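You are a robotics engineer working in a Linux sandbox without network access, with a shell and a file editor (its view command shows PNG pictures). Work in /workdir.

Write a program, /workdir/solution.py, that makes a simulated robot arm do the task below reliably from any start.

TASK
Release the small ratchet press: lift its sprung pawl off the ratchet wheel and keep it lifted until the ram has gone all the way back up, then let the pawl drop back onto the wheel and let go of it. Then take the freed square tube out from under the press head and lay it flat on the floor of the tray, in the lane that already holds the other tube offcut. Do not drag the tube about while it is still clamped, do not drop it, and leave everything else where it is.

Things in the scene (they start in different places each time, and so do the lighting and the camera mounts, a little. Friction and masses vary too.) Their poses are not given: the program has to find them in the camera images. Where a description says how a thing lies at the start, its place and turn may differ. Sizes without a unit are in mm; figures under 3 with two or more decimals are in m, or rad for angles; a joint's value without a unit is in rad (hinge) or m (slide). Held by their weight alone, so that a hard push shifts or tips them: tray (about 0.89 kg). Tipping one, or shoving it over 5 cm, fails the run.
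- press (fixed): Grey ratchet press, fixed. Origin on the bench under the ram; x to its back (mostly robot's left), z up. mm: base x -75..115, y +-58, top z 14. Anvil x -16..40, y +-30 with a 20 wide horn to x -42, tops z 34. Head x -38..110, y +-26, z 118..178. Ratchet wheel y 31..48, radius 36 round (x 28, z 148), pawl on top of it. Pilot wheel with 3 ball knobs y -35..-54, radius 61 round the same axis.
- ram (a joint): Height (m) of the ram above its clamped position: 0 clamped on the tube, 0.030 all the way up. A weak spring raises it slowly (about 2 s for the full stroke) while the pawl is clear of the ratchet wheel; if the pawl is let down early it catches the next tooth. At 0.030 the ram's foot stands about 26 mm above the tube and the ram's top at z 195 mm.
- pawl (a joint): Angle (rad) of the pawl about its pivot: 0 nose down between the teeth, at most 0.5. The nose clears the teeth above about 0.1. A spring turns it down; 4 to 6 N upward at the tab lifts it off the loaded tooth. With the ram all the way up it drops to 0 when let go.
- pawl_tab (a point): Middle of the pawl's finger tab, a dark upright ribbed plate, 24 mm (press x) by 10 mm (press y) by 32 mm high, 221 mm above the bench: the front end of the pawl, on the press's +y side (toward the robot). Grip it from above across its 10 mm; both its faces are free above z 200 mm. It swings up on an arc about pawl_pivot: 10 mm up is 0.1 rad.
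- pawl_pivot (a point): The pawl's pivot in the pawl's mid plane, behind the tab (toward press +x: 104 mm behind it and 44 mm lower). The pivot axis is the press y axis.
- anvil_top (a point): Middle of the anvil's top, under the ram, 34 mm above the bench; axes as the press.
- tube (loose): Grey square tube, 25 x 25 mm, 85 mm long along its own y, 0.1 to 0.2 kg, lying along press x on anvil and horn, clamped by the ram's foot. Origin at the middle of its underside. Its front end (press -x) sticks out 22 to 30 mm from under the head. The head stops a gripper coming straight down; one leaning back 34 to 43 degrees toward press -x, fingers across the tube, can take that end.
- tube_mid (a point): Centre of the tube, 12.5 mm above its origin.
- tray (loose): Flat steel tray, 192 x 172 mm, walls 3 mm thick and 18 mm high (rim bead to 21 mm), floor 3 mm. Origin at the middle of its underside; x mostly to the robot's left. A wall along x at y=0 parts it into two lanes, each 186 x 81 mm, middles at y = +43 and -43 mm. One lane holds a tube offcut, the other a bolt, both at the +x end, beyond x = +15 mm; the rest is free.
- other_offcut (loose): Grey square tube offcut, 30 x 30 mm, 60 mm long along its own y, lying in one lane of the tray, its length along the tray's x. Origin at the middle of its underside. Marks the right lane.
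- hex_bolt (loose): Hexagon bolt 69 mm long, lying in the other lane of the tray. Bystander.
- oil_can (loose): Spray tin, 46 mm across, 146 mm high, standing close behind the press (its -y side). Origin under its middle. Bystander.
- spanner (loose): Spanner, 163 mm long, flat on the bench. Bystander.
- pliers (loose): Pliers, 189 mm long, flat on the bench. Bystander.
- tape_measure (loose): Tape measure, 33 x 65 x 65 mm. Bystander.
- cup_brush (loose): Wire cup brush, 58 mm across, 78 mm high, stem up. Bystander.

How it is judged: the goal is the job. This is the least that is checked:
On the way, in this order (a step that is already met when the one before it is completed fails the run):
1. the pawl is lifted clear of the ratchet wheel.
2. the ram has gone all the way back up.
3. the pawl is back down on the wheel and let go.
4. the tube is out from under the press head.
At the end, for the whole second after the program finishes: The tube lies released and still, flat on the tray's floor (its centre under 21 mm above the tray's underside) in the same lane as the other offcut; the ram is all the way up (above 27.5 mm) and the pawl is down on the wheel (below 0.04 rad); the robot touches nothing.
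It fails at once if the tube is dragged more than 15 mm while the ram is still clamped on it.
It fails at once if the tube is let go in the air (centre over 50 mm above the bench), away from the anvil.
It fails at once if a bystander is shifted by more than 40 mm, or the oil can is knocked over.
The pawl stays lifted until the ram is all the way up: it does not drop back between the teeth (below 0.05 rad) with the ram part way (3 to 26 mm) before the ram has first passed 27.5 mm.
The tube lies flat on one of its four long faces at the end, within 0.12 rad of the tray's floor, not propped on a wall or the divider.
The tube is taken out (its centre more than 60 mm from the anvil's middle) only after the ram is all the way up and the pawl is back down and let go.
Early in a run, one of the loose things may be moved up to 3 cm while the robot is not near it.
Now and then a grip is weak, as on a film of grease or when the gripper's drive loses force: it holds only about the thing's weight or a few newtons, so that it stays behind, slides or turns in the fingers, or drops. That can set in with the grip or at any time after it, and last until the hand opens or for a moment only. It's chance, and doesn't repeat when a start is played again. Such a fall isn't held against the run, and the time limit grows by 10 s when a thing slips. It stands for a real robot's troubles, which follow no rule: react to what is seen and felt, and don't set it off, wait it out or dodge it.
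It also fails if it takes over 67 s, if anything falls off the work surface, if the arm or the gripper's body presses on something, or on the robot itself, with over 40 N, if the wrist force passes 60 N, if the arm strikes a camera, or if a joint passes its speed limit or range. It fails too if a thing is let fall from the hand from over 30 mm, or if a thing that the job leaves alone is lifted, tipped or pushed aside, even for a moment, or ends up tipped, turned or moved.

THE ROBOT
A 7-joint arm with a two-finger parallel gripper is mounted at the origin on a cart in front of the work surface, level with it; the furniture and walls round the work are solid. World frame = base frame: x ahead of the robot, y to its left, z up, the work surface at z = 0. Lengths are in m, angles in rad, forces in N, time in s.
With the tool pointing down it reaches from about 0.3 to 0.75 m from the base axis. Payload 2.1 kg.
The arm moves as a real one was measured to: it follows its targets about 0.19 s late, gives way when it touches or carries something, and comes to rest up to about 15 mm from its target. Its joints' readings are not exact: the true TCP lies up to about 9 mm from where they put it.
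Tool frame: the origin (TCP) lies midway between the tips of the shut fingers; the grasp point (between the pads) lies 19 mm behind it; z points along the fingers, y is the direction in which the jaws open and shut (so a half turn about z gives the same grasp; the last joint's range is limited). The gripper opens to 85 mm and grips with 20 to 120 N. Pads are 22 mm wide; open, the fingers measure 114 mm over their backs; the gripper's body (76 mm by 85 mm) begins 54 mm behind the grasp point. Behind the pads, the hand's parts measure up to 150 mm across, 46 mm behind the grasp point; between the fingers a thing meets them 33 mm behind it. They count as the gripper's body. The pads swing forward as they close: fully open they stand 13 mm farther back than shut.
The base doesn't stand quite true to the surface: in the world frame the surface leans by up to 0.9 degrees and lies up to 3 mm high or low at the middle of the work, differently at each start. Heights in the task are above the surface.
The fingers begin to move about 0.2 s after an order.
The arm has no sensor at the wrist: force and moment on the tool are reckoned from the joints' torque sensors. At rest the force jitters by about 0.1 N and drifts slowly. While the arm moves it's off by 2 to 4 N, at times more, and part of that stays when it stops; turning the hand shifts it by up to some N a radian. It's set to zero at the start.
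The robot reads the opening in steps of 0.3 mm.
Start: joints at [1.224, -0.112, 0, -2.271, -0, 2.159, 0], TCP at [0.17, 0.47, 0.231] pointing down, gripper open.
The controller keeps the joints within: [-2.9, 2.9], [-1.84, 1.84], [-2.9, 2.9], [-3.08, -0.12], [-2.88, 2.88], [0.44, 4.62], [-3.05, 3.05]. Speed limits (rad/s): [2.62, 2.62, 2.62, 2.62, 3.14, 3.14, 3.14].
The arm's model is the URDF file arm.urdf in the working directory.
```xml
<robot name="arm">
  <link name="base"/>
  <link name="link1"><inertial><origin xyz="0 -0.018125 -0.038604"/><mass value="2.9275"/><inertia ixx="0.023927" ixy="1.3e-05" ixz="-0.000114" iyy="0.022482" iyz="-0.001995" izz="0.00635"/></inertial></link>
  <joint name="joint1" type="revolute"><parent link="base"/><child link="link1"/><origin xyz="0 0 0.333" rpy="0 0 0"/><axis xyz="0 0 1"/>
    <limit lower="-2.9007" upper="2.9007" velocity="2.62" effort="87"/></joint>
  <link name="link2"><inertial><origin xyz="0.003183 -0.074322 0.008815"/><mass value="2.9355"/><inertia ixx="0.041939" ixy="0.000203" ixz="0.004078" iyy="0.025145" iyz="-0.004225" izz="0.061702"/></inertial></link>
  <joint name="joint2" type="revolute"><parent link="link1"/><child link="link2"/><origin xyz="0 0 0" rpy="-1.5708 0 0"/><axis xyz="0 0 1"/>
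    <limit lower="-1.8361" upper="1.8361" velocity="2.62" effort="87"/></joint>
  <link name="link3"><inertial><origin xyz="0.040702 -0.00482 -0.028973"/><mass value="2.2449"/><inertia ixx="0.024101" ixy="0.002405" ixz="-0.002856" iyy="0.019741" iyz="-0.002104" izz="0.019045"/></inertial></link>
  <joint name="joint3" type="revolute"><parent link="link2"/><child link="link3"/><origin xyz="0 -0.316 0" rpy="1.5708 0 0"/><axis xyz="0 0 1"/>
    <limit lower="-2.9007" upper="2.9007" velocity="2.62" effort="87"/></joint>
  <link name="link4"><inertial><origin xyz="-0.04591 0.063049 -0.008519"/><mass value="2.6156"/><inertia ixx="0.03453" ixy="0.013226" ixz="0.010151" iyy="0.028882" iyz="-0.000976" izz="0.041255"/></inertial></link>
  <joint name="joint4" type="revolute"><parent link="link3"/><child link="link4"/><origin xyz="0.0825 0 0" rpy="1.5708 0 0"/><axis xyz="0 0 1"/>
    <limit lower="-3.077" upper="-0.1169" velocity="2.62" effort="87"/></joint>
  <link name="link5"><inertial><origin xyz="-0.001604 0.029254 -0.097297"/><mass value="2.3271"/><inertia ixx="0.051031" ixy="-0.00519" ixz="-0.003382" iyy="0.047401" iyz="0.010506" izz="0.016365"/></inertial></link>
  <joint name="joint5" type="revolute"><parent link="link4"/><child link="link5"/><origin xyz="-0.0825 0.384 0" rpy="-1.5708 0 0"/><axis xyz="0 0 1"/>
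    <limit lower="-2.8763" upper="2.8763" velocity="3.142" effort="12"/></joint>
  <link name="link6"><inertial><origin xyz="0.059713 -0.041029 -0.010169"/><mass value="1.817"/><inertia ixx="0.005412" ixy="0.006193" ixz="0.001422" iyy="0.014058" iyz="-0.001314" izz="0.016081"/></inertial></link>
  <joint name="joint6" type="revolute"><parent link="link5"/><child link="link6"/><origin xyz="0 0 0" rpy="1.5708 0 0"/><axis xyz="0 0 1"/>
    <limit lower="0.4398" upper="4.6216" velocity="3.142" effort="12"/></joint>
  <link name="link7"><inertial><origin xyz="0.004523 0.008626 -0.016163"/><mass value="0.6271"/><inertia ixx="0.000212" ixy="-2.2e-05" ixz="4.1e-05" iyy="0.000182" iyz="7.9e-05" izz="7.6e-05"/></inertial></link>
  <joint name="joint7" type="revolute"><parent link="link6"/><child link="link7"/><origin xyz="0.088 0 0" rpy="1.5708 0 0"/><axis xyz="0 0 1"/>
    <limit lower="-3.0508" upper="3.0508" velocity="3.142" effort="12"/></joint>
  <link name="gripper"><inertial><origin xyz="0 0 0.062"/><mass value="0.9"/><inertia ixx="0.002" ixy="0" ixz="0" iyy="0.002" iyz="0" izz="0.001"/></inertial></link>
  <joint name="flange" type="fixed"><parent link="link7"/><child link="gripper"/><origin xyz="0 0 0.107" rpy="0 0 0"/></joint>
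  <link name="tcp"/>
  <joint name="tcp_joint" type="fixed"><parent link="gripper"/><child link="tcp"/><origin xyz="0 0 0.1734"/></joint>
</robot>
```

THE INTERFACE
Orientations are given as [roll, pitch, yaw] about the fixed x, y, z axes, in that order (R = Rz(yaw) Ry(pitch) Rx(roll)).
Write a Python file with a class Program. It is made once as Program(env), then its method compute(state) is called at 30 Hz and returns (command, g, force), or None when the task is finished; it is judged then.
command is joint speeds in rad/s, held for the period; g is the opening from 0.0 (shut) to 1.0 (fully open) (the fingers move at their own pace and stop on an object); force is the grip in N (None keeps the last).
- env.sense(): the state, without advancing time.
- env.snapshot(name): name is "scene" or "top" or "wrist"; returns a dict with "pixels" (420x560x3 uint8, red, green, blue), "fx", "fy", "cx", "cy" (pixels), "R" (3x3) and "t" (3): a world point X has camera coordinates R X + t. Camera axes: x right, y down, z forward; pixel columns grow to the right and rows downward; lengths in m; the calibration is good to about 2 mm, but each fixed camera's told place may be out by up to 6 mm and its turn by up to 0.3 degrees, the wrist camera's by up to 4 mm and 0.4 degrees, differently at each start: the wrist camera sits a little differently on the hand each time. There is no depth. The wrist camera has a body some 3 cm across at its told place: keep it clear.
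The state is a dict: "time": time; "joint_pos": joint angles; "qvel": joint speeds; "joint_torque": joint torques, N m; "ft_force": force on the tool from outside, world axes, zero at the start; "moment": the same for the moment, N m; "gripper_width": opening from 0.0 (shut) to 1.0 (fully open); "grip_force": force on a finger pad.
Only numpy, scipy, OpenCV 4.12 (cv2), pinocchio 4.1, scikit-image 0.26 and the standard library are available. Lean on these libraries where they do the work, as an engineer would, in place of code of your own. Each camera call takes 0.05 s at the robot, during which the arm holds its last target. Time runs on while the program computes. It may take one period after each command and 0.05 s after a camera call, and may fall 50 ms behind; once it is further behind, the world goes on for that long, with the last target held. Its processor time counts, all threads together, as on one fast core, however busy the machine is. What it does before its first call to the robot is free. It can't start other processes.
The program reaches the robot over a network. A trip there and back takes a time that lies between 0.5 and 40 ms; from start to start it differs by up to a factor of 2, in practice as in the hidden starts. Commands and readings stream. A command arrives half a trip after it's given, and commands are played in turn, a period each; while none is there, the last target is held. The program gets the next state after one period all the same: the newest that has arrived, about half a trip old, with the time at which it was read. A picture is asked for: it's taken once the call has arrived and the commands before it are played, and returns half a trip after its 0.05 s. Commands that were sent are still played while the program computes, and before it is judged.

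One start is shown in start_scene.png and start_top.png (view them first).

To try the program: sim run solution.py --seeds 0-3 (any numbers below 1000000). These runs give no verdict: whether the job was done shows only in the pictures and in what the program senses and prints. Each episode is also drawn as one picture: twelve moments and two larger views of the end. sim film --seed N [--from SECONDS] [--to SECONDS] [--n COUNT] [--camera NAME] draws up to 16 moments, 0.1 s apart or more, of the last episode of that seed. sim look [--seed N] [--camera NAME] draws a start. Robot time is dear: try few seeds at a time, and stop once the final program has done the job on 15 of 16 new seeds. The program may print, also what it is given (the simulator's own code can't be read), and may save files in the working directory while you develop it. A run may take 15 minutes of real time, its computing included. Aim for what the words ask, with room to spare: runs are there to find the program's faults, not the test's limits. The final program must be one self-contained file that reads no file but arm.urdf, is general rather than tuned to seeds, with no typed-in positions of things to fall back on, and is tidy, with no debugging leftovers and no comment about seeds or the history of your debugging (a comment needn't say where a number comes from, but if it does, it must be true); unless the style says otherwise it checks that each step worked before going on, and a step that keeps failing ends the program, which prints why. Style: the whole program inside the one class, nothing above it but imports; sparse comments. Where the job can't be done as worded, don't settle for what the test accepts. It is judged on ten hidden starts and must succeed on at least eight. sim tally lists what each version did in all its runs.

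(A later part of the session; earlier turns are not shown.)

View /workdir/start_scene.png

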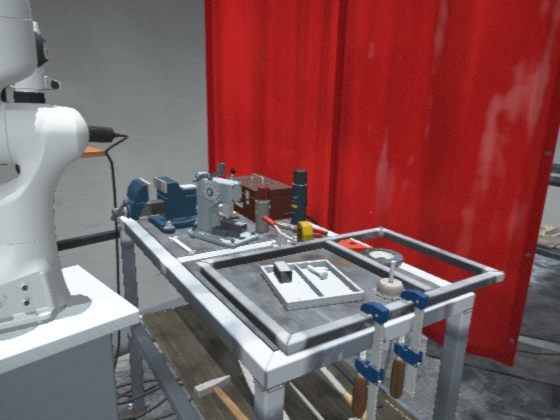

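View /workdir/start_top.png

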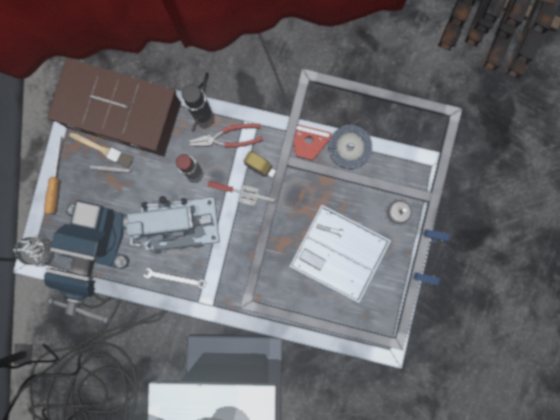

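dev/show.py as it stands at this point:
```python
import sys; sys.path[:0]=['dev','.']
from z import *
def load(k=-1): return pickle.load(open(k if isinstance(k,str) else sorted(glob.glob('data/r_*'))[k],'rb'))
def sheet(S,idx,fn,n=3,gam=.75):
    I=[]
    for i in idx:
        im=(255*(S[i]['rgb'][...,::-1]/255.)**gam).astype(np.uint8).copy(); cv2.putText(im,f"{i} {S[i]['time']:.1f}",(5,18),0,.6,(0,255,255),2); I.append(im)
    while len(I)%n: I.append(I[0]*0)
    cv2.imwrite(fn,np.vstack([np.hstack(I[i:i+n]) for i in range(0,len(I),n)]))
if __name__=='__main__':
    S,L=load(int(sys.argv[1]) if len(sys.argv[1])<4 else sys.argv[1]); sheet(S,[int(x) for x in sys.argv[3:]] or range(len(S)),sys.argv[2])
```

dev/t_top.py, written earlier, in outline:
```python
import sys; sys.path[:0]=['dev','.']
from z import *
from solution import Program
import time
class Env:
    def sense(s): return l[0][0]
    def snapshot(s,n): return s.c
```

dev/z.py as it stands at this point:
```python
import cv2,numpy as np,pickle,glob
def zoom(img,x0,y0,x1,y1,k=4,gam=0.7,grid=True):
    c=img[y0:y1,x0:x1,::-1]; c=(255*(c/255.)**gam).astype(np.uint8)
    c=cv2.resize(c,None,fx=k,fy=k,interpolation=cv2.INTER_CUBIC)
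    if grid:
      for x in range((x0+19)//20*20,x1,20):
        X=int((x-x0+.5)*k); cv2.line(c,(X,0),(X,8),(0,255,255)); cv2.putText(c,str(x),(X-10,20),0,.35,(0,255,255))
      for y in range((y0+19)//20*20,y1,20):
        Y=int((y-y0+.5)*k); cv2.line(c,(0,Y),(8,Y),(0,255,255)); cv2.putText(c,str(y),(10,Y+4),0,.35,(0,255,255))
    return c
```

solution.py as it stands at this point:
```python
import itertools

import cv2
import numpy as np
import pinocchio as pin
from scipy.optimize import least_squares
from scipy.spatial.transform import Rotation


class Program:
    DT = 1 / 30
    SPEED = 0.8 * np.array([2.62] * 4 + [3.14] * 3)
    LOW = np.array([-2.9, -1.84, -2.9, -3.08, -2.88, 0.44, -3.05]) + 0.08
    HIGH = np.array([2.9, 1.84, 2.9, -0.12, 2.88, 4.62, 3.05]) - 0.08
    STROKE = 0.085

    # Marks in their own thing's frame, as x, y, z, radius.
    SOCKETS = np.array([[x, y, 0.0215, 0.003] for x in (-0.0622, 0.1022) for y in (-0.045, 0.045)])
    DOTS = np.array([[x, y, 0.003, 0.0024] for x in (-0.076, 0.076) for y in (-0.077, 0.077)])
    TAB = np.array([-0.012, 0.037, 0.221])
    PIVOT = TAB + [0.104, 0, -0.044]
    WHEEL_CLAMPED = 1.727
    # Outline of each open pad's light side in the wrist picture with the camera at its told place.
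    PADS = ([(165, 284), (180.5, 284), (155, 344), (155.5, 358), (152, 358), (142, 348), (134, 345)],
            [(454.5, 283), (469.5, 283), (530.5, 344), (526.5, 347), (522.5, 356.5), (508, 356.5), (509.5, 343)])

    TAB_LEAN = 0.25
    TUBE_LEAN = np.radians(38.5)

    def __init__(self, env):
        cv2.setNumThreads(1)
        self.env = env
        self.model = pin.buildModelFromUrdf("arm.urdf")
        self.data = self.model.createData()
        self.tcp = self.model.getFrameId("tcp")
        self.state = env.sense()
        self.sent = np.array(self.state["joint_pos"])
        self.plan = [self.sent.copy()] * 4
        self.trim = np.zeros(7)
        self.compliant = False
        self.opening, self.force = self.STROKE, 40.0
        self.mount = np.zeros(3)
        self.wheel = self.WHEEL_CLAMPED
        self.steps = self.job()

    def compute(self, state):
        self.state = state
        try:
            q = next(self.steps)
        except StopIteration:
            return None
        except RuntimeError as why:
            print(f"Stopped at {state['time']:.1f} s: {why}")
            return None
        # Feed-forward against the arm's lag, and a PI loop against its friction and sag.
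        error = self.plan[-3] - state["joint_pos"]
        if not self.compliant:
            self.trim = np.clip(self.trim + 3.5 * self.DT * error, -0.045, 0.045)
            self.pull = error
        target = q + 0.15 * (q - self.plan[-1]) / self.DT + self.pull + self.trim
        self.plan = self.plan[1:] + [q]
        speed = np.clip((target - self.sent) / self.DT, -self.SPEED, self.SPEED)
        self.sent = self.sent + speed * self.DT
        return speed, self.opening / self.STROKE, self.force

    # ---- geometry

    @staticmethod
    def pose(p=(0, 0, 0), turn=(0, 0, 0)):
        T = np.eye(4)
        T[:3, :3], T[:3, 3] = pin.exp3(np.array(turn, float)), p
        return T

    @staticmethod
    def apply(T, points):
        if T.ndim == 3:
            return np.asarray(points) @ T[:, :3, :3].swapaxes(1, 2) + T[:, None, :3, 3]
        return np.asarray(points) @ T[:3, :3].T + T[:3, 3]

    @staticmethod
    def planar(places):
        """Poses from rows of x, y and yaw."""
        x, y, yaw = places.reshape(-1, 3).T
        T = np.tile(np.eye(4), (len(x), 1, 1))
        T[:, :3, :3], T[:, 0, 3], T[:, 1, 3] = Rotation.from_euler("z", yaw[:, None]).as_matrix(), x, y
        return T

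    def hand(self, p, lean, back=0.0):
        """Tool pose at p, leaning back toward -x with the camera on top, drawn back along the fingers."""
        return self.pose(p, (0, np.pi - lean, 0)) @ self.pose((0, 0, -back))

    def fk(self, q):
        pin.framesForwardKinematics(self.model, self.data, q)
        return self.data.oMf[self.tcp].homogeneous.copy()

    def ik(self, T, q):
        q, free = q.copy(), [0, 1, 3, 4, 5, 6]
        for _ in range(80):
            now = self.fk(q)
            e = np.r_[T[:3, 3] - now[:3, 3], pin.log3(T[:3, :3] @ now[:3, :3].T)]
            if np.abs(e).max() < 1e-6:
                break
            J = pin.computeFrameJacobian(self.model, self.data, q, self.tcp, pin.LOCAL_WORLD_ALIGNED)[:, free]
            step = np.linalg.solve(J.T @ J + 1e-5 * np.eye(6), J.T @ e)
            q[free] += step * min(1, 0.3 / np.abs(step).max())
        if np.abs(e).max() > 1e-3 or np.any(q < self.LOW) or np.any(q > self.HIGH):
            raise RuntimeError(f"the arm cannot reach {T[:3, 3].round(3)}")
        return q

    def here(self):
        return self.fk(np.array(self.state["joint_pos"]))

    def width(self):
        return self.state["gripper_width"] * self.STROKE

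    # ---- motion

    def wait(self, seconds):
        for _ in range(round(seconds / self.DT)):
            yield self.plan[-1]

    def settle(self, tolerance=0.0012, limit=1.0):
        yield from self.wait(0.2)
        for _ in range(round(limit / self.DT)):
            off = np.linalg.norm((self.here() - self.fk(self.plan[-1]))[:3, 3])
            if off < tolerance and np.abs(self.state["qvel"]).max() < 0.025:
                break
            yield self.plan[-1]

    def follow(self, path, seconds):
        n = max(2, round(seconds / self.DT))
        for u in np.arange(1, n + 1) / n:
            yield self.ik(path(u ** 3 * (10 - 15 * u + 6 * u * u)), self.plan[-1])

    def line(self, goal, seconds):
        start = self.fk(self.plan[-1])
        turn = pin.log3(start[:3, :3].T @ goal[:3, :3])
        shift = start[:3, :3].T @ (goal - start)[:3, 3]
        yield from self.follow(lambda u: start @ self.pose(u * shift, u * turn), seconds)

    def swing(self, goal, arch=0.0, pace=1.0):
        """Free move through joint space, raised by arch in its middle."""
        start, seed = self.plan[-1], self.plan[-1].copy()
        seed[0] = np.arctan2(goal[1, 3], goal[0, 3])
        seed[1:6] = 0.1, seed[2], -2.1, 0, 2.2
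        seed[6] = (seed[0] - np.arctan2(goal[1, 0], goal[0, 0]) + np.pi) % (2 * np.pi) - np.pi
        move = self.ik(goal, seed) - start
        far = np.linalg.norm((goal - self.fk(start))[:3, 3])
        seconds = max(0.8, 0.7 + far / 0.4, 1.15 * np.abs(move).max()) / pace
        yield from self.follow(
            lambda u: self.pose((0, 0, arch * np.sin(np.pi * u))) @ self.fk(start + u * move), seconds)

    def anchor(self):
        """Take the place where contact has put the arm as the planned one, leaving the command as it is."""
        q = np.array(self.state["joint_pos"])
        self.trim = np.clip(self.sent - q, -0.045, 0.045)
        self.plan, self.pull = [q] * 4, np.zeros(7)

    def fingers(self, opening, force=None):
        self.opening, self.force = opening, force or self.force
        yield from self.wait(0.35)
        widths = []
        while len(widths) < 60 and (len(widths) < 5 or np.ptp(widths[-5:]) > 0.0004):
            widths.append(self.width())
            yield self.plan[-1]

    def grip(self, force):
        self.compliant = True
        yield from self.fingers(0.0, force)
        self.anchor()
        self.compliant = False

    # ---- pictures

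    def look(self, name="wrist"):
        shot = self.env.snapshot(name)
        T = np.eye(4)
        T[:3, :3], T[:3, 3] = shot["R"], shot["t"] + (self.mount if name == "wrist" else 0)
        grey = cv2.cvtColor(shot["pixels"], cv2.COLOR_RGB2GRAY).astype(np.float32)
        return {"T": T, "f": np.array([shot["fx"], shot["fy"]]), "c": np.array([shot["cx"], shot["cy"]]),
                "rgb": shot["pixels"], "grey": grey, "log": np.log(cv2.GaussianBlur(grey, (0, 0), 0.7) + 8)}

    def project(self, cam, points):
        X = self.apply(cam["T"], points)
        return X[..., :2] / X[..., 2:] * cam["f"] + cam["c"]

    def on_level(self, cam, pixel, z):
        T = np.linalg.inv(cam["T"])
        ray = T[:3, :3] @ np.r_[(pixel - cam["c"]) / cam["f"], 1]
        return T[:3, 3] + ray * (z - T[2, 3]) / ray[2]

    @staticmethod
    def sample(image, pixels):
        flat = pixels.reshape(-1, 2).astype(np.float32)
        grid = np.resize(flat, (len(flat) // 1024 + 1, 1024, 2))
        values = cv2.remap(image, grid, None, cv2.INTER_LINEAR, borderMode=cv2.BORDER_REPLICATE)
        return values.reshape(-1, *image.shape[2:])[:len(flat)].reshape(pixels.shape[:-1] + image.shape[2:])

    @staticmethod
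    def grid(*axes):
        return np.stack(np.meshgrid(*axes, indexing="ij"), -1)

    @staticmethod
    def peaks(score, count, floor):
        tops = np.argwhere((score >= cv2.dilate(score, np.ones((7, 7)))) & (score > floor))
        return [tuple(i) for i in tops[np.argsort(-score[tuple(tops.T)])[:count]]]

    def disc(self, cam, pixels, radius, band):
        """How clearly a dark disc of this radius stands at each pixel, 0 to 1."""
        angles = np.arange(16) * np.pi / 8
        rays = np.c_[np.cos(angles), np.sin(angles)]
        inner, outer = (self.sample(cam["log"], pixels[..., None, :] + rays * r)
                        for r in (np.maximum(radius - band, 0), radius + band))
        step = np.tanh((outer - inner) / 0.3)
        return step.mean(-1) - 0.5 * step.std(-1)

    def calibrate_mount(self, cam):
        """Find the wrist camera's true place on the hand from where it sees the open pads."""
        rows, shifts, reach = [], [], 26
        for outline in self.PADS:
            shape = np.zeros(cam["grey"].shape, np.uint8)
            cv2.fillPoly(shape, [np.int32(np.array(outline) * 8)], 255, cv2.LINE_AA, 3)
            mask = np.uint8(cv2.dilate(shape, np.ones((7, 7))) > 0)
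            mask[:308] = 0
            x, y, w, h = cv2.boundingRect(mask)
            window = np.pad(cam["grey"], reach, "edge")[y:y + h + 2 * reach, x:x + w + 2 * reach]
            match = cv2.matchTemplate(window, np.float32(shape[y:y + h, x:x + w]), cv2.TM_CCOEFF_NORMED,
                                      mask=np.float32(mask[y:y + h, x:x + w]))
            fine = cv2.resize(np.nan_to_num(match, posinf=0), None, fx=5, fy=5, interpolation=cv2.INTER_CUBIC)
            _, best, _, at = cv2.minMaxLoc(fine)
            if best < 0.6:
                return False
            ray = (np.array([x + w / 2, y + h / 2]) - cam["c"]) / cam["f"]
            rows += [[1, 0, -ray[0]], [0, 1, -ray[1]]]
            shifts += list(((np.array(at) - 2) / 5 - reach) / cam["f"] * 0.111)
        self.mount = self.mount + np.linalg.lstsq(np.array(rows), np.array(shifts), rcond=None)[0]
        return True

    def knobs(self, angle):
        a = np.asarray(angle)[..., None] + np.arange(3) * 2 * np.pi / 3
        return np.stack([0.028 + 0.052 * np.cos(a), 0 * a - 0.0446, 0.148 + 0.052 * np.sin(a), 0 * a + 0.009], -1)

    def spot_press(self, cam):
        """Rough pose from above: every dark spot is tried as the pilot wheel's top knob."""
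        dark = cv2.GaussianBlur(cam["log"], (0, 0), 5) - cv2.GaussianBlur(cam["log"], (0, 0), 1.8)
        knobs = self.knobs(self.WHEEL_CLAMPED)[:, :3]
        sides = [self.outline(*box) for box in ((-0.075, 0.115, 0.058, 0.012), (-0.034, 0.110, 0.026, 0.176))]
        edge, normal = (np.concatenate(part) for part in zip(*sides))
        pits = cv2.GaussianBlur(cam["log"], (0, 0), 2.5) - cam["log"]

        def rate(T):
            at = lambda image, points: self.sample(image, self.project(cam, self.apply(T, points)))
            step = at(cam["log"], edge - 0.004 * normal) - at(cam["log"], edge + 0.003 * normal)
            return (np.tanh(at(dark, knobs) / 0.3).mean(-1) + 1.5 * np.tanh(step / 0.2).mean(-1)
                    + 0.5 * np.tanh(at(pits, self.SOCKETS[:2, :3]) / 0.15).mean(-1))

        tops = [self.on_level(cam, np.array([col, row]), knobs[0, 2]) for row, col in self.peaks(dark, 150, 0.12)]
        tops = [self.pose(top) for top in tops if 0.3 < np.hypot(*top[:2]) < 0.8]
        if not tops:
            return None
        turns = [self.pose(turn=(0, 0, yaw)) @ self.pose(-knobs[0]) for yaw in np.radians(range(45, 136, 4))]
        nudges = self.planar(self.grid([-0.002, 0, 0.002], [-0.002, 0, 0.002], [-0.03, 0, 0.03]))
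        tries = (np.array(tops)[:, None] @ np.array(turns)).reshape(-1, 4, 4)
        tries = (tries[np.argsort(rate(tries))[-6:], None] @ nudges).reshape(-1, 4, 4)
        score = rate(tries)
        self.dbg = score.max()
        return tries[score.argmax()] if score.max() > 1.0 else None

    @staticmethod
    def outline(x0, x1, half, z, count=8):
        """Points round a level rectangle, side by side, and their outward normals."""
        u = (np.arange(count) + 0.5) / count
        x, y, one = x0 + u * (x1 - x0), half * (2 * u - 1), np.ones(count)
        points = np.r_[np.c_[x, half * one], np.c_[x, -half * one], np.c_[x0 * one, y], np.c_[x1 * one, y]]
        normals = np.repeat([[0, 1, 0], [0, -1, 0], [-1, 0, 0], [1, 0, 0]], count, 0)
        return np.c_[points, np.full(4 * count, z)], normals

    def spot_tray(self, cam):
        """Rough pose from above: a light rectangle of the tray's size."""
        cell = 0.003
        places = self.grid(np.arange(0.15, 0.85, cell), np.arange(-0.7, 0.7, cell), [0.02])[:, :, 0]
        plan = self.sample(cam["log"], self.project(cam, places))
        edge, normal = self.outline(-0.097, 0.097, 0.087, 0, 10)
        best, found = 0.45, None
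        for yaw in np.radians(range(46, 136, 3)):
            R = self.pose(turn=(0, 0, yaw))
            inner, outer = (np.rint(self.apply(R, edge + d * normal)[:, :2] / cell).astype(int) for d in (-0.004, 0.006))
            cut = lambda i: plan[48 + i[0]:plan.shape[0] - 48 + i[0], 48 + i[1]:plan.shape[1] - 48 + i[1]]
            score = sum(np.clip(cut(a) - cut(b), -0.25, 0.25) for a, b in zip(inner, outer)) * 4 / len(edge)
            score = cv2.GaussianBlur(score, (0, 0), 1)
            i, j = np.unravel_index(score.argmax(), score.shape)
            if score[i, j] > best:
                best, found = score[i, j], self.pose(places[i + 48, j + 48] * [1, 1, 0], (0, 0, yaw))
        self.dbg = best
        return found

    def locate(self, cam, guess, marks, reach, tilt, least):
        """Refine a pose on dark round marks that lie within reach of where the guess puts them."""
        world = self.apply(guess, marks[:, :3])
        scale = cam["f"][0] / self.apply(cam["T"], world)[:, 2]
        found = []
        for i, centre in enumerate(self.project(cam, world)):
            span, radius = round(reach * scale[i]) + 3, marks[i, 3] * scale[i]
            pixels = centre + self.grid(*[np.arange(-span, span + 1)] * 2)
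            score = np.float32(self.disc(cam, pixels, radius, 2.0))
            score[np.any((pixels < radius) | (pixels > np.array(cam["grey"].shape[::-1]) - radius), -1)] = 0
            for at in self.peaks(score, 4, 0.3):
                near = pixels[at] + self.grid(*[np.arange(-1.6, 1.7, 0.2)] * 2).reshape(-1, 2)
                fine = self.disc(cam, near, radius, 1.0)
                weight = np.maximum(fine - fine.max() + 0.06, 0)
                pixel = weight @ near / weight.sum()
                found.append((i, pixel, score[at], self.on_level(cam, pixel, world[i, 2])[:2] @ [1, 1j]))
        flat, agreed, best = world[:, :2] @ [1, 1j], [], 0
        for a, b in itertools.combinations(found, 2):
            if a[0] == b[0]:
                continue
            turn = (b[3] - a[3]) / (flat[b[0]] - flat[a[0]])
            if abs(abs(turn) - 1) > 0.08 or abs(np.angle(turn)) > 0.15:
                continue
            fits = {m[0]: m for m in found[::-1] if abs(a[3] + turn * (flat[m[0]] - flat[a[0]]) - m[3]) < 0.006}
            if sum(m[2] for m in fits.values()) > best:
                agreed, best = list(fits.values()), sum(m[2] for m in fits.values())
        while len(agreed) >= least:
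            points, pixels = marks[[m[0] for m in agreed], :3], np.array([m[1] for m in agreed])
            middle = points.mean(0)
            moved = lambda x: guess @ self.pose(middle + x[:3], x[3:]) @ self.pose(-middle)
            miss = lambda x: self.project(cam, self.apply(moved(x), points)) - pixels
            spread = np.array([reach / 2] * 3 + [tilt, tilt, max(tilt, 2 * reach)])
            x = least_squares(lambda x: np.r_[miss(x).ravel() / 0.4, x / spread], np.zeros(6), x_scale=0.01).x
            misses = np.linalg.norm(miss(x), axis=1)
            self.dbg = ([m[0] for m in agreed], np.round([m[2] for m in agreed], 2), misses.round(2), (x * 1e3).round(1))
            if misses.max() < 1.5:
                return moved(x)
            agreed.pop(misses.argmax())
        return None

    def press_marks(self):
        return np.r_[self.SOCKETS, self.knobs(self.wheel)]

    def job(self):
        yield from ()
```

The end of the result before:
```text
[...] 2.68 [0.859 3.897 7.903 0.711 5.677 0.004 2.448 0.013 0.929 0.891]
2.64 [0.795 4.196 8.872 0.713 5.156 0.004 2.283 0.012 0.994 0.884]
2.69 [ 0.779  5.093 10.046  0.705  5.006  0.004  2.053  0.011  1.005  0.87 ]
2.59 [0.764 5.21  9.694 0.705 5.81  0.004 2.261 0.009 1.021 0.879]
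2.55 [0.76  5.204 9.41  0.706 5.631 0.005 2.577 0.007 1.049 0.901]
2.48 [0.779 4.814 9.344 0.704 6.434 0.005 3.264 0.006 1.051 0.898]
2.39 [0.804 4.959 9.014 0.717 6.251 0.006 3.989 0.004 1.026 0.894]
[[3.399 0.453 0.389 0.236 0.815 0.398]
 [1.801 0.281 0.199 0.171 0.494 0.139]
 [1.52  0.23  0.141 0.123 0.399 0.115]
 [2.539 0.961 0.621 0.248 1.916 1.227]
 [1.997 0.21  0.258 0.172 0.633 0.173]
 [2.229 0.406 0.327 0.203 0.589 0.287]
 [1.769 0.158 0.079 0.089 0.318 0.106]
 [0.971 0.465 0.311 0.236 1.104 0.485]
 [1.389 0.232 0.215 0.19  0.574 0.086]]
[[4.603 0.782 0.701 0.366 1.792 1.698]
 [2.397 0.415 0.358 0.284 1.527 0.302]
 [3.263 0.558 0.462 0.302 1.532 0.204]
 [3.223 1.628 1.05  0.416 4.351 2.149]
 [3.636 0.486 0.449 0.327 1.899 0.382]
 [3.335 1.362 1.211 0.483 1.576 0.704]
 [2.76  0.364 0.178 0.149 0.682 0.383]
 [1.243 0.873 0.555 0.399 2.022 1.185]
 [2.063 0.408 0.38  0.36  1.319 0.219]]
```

```bash
cd /workdir; python3 -c "
import sys; sys.path.insert(0,'dev')
from show import *
S,L=load(0); o,l=pickle.load(open(glob.glob('data/p1*')[0],'rb'))
cv2.imwrite('m.png',np.hstack([zoom(S[23]['rgb'],235,130,335,290,6,1),zoom(S[24]['rgb'],220,130,350,290,6,1),zoom(S[22]['rgb'],190,60,280,220,6,1)]))
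"
```

View /workdir/m.png

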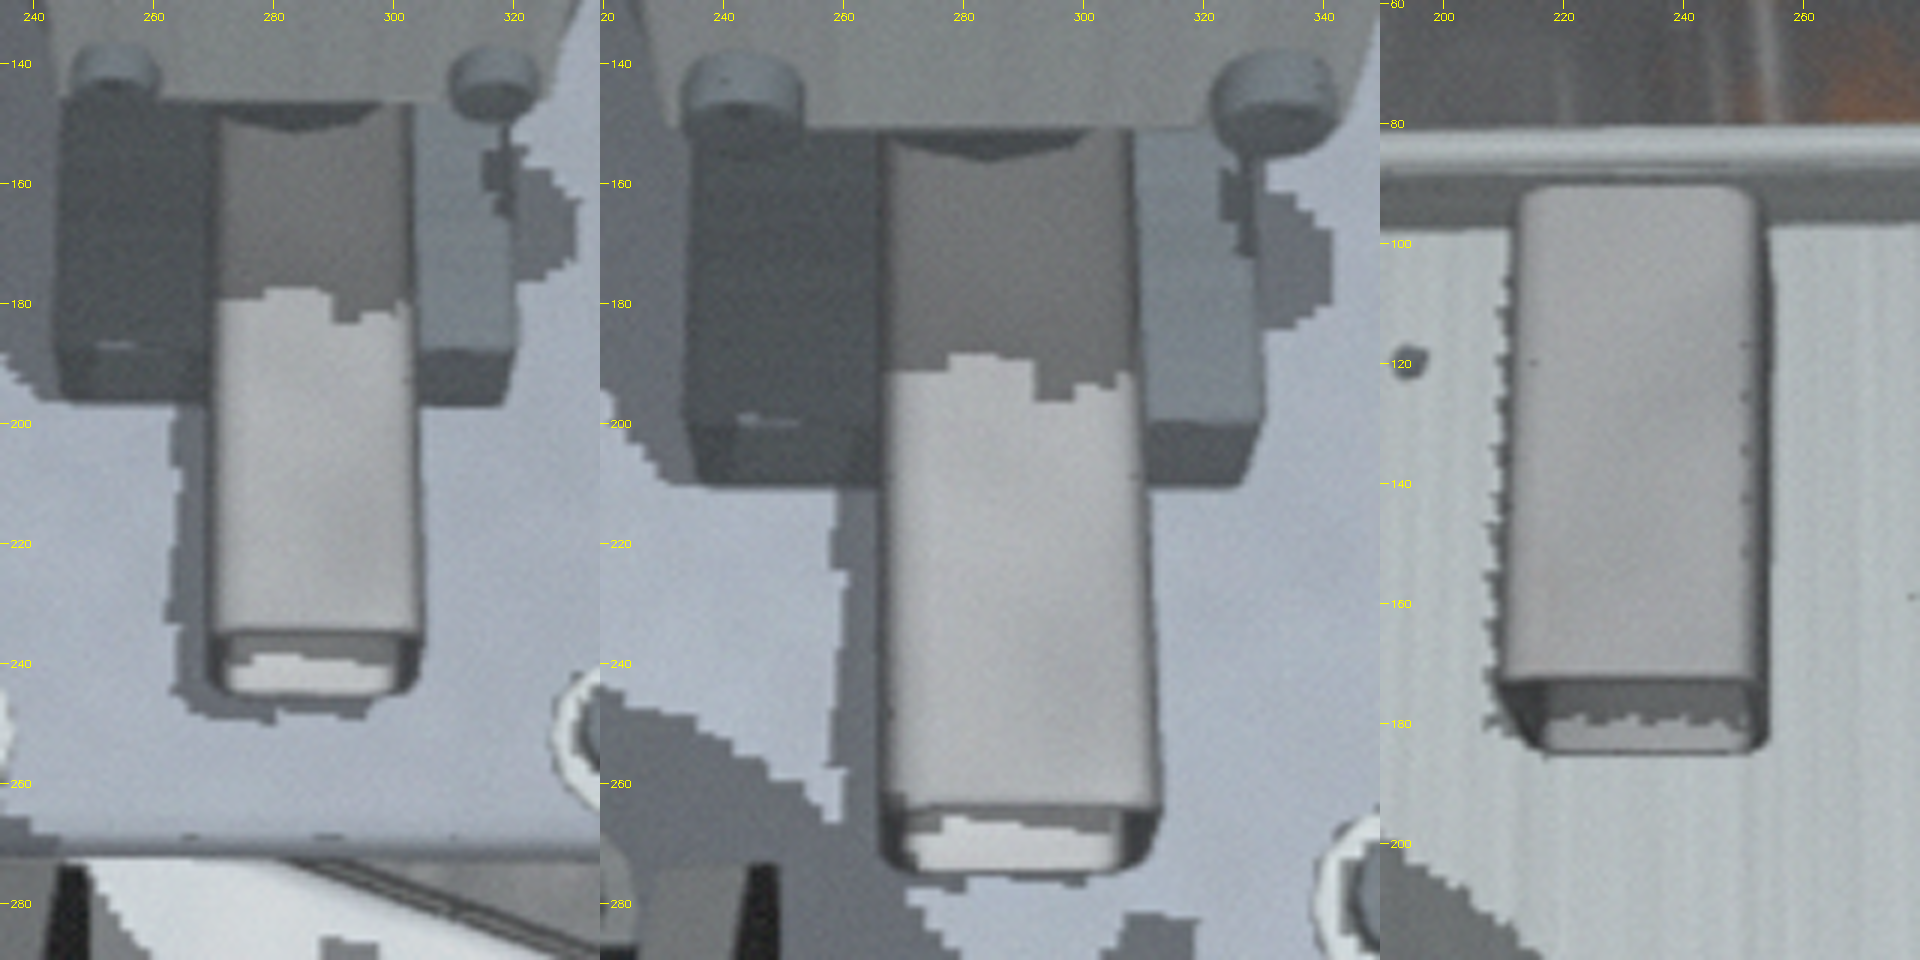

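```bash
cd /workdir; for s in $(seq 30 59); do sim look --seed $s --camera top; done | tail -1; cat > dev/t3.py <<'E'
from show import *
from t_top import *
out=[]
for i in list(range(1,7))+list(range(9,33))+list(range(49,79)):
    img=cv2.imread(f'pics/look_{i}.png'); e.c=dict(o[0],pixels=img[...,::-1].copy()); cam=P.look('top')
    A=P.spot_press(cam); a=P.dbg; B=P.spot_tray(cam); b=P.dbg
    G=P.grid(np.arange(.1,-.3,-.002),np.arange(.13,-.13,-.002),[.06])[:,:,0]
    im=P.sample(img,P.project(cam,P.apply(A,G.reshape(-1,3)).reshape(G.shape))); cv2.rectangle(im,(65-15,70),(65+15,125),(0,255,0)); out.append(im)
    print(i,round(a,2),round(b,2),A[:2,3],round(np.degrees(np.arctan2(A[1,0],A[0,0]))),B[:2,3],round(np.degrees(np.arctan2(B[1,0],B[0,0]))))
cv2.imwrite('m.png',np.vstack([np.hstack(out[i:i+15]) for i in range(0,60,15)]))
E
OMP_NUM_THREADS=1 python3 dev/t3.py; ls pics | grep -c look
```

View /workdir/m.png

```text
picture: /workdir/pics/look_78.png
1 1.98 0.95 [0.57  0.062] 69 [ 0.471 -0.292] 61
2 1.79 0.86 [0.577 0.092] 99 [ 0.519 -0.247] 73
3 1.96 0.92 [0.578 0.053] 99 [ 0.507 -0.259] 76
4 1.68 0.92 [0.502 0.064] 87 [ 0.561 -0.298] 67
5 2.11 0.88 [0.512 0.063] 97 [ 0.456 -0.319] 67
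6 1.69 0.85 [0.486 0.083] 67 [ 0.471 -0.304] 64
9 1.9 0.88 [0.523 0.09 ] 91 [ 0.489 -0.316] 58
10 1.8 0.86 [0.596 0.097] 71 [ 0.552 -0.298] 73
11 1.82 0.94 [0.524 0.072] 107 [ 0.492 -0.283] 73
12 2.01 0.86 [0.594 0.038] 91 [ 0.477 -0.352] 88
13 1.59 0.84 [0.594 0.071] 73 [ 0.528 -0.25 ] 88
14 2.02 0.87 [0.556 0.064] 87 [ 0.453 -0.352] 91
15 1.87 0.91 [0.546 0.09 ] 71 [ 0.474 -0.271] 61
16 1.91 0.92 [0.606 0.069] 71 [ 0.54  -0.283] 61
17 1.95 0.73 [0.565 0.061] 97 [ 0.465 -0.301] 82
18 1.75 0.8 [0.508 0.083] 79 [ 0.498 -0.277] 70
19 1.86 0.9 [0.566 0.047] 117 [ 0.468 -0.295] 82
20 1.94 0.9 [0.575 0.039] 101 [ 0.489 -0.307] 82
21 1.98 0.94 [0.519 0.05 ] 93 [ 0.51  -0.295] 64
22 1.93 0.86 [0.522 0.047] 103 [ 0.504 -0.337] 67
23 1.69 0.83 [0.522 0.084] 89 [ 0.495 -0.295] 94
24 1.64 0.73 [0.534 0.081] 83 [ 0.51  -0.319] 64
25 2.02 0.95 [0.561 0.068] 87 [ 0.546 -0.265] 82
26 1.68 0.92 [0.509 0.078] 79 [ 0.492 -0.298] 64
27 1.67 0.86 [0.558 0.043] 91 [ 0.525 -0.34 ] 64
28 1.86 0.88 [0.556 0.066] 87 [ 0.498 -0.286] 61
29 1.72 0.92 [0.514 0.067] 81 [ 0.528 -0.265] 67
30 1.75 0.89 [0.59 0.07] 77 [ 0.516 -0.277] 64
31 1.91 0.9 [0.583 0.104] 67 [ 0.51  -0.277] 91
32 2.13 0.95 [0.577 0.076] 87 [ 0.486 -0.274] 61
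49 1.91 0.87 [0.556 0.053] 85 [ 0.498 -0.346] 64
50 2.03 0.84 [0.593 0.056] 81 [ 0.516 -0.337] 67
51 1.92 0.9 [0.528 0.076] 77 [ 0.501 -0.259] 82
52 2.24 0.82 [0.457 0.021] 85 [ 0.48  -0.316] 70
53 1.67 0.85 [0.566 0.073] 107 [ 0.513 -0.295] 91
54 1.83 0.87 [0.545 0.068] 99 [ 0.492 -0.289] 88
55 2.05 0.92 [0.473 0.036] 57 [ 0.504 -0.292] 88
56 2.06 0.92 [0.475 0.06 ] 85 [ 0.516 -0.298] 61
57 2.01 0.9 [0.575 0.047] 73 [ 0.489 -0.301] 64
58 1.83 0.94 [0.532 0.066] 85 [ 0.501 -0.352] 73
59 1.93 0.87 [0.575 0.057] 67 [ 0.474 -0.322] 70
60 2.05 0.95 [0.544 0.055] 105 [ 0.498 -0.28 ] 79
61 1.89 0.83 [0.567 0.069] 87 [ 0.534 -0.265] 82
62 1.84 0.79 [0.547 0.035] 121 [ 0.498 -0.31 ] 70
63 2.2 0.86 [0.518 0.027] 101 [ 0.51  -0.304] 73
64 1.98 0.9 [0.55  0.071] 95 [ 0.459 -0.277] 79
65 2.11 0.86 [0.604 0.037] 89 [ 0.567 -0.292] 85
66 2.04 0.96 [0.571 0.044] 71 [ 0.492 -0.271] 91
67 1.84 0.94 [0.53  0.061] 91 [ 0.513 -0.265] 79
68 1.79 0.84 [0.549 0.056] 87 [ 0.471 -0.331] 91
69 2.14 0.94 [0.535 0.044] 115 [ 0.435 -0.328] 76
70 1.81 0.92 [0.608 0.076] 73 [ 0.546 -0.28 ] 82
71 1.82 0.93 [0.537 0.078] 75 [ 0.522 -0.28 ] 61
72 2.09 0.93 [0.494 0.065] 95 [ 0.549 -0.313] 82
73 1.02 0.9 [0.374 0.373] 43 [ 0.498 -0.268] 64
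74 1.21 0.92 [0.527 0.144] 89 [ 0.48  -0.241] 91
75 1.84 0.93 [0.546 0.069] 107 [ 0.492 -0.253] 73
76 1.99 0.92 [0.557 0.047] 77 [ 0.45  -0.322] 82
77 1.83 0.84 [0.594 0.084] 93 [ 0.504 -0.298] 91
78 1.64 0.92 [0.5  0.05] 111 [ 0.528 -0.283] 73
78
```

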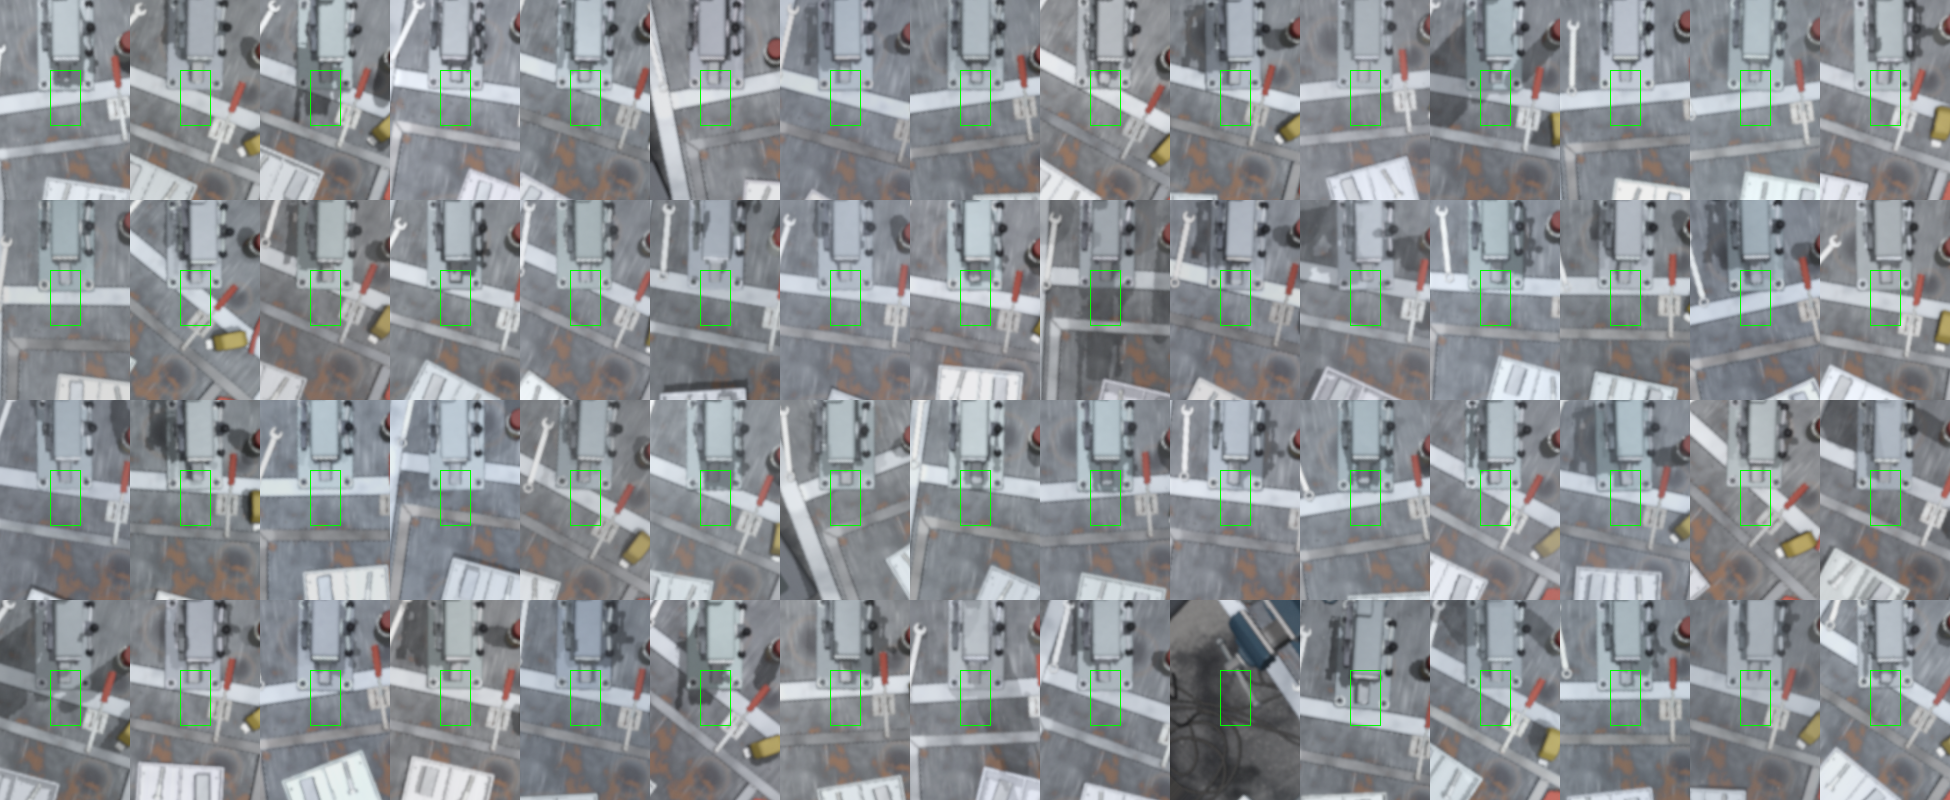

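```bash
cd /workdir; python3 -c "
import sys; sys.path.insert(0,'dev')
from z import *
cv2.imwrite('m.png',np.hstack([zoom(cv2.imread(f'pics/look_{i}.png')[...,::-1],110,150,260,280,4,1) for i in (73,74,13)]))
"
```

View /workdir/m.png

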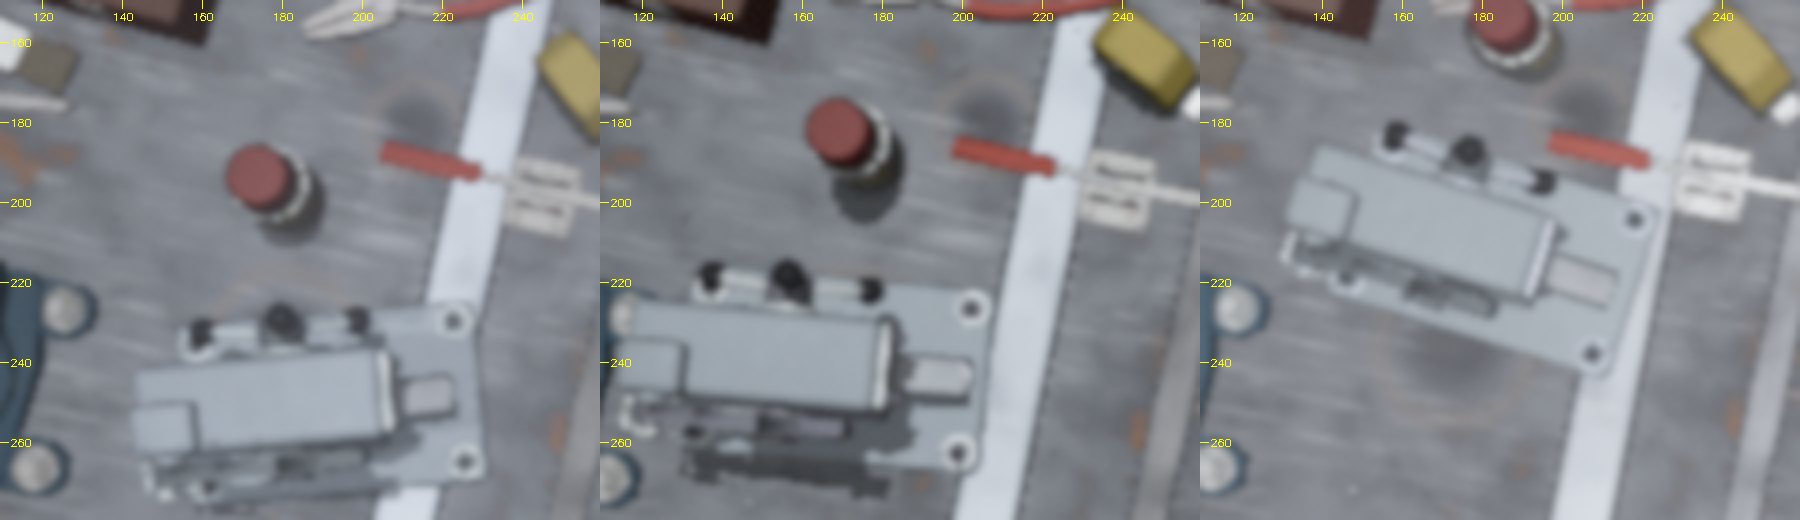

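```bash
cd /workdir; python3 - <<'E'
s=open('solution.py').read()
s=s.replace("self.peaks(dark, 150, 0.12)","self.peaks(dark, 600, 0.08)")
open('solution.py','w').write(s)
E
cat > dev/t3.py <<'E'
from show import *
from t_top import *
out=[]
for i in list(range(1,7))+list(range(9,33))+list(range(49,79)):
    img=cv2.imread(f'pics/look_{i}.png'); e.c=dict(o[0],pixels=img[...,::-1].copy()); cam=P.look('top')
    t=time.time(); A=P.spot_press(cam); a=P.dbg; t=time.time()-t; B=P.spot_tray(cam); b=P.dbg
    G=P.grid(np.arange(.12,-.28,-.002),np.arange(.2,-.2,-.002),[.02])[:,:,0]
    im=P.sample(img,P.project(cam,P.apply(B,G.reshape(-1,3)).reshape(G.shape)))
    for y in (43,-43): cv2.rectangle(im,(100-(y+62)//2,60+45),(100-(y-62)//2,60+80),(0,255,0))
    out.append(im)
    if a<1.7 or i in(73,74): print(i,round(a,2),A[:2,3],t)
cv2.imwrite('m.png',np.vstack([np.hstack(out[i:i+10]) for i in range(0,60,10)]))
E
OMP_NUM_THREADS=1 python3 dev/t3.py
```

View /workdir/m.png

```text
4 1.68 [0.502 0.064] 0.15548110008239746
6 1.69 [0.486 0.083] 0.20346331596374512
13 1.59 [0.594 0.071] 0.16877031326293945
23 1.69 [0.522 0.084] 0.17548584938049316
24 1.64 [0.534 0.081] 0.18893814086914062
26 1.68 [0.509 0.078] 0.18069124221801758
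27 1.67 [0.558 0.043] 0.16529202461242676
53 1.67 [0.566 0.073] 0.13344144821166992
73 1.02 [0.374 0.373] 0.1596519947052002
74 1.21 [0.527 0.144] 0.17628860473632812
78 1.64 [0.5  0.05] 0.1580348014831543
```

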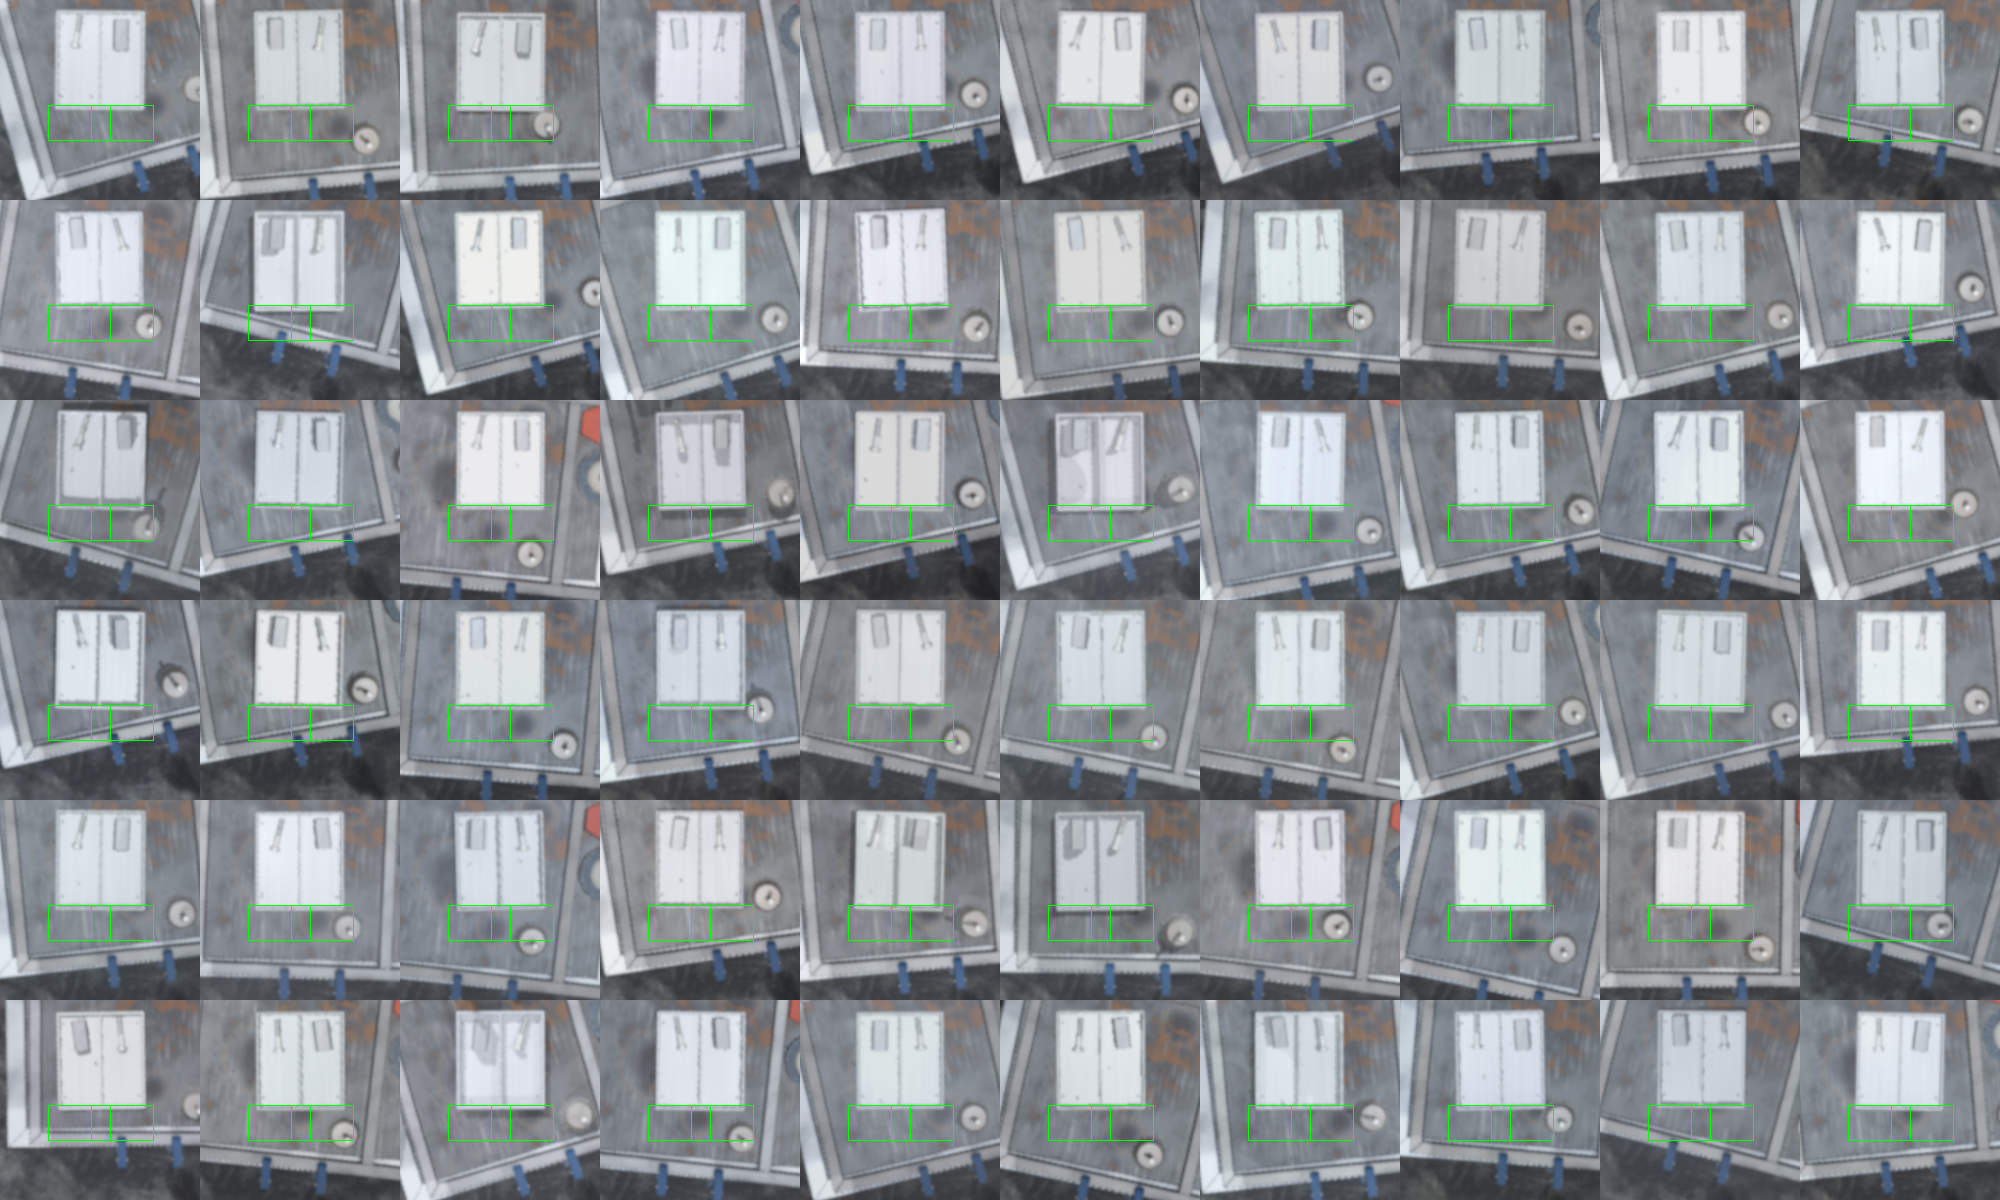

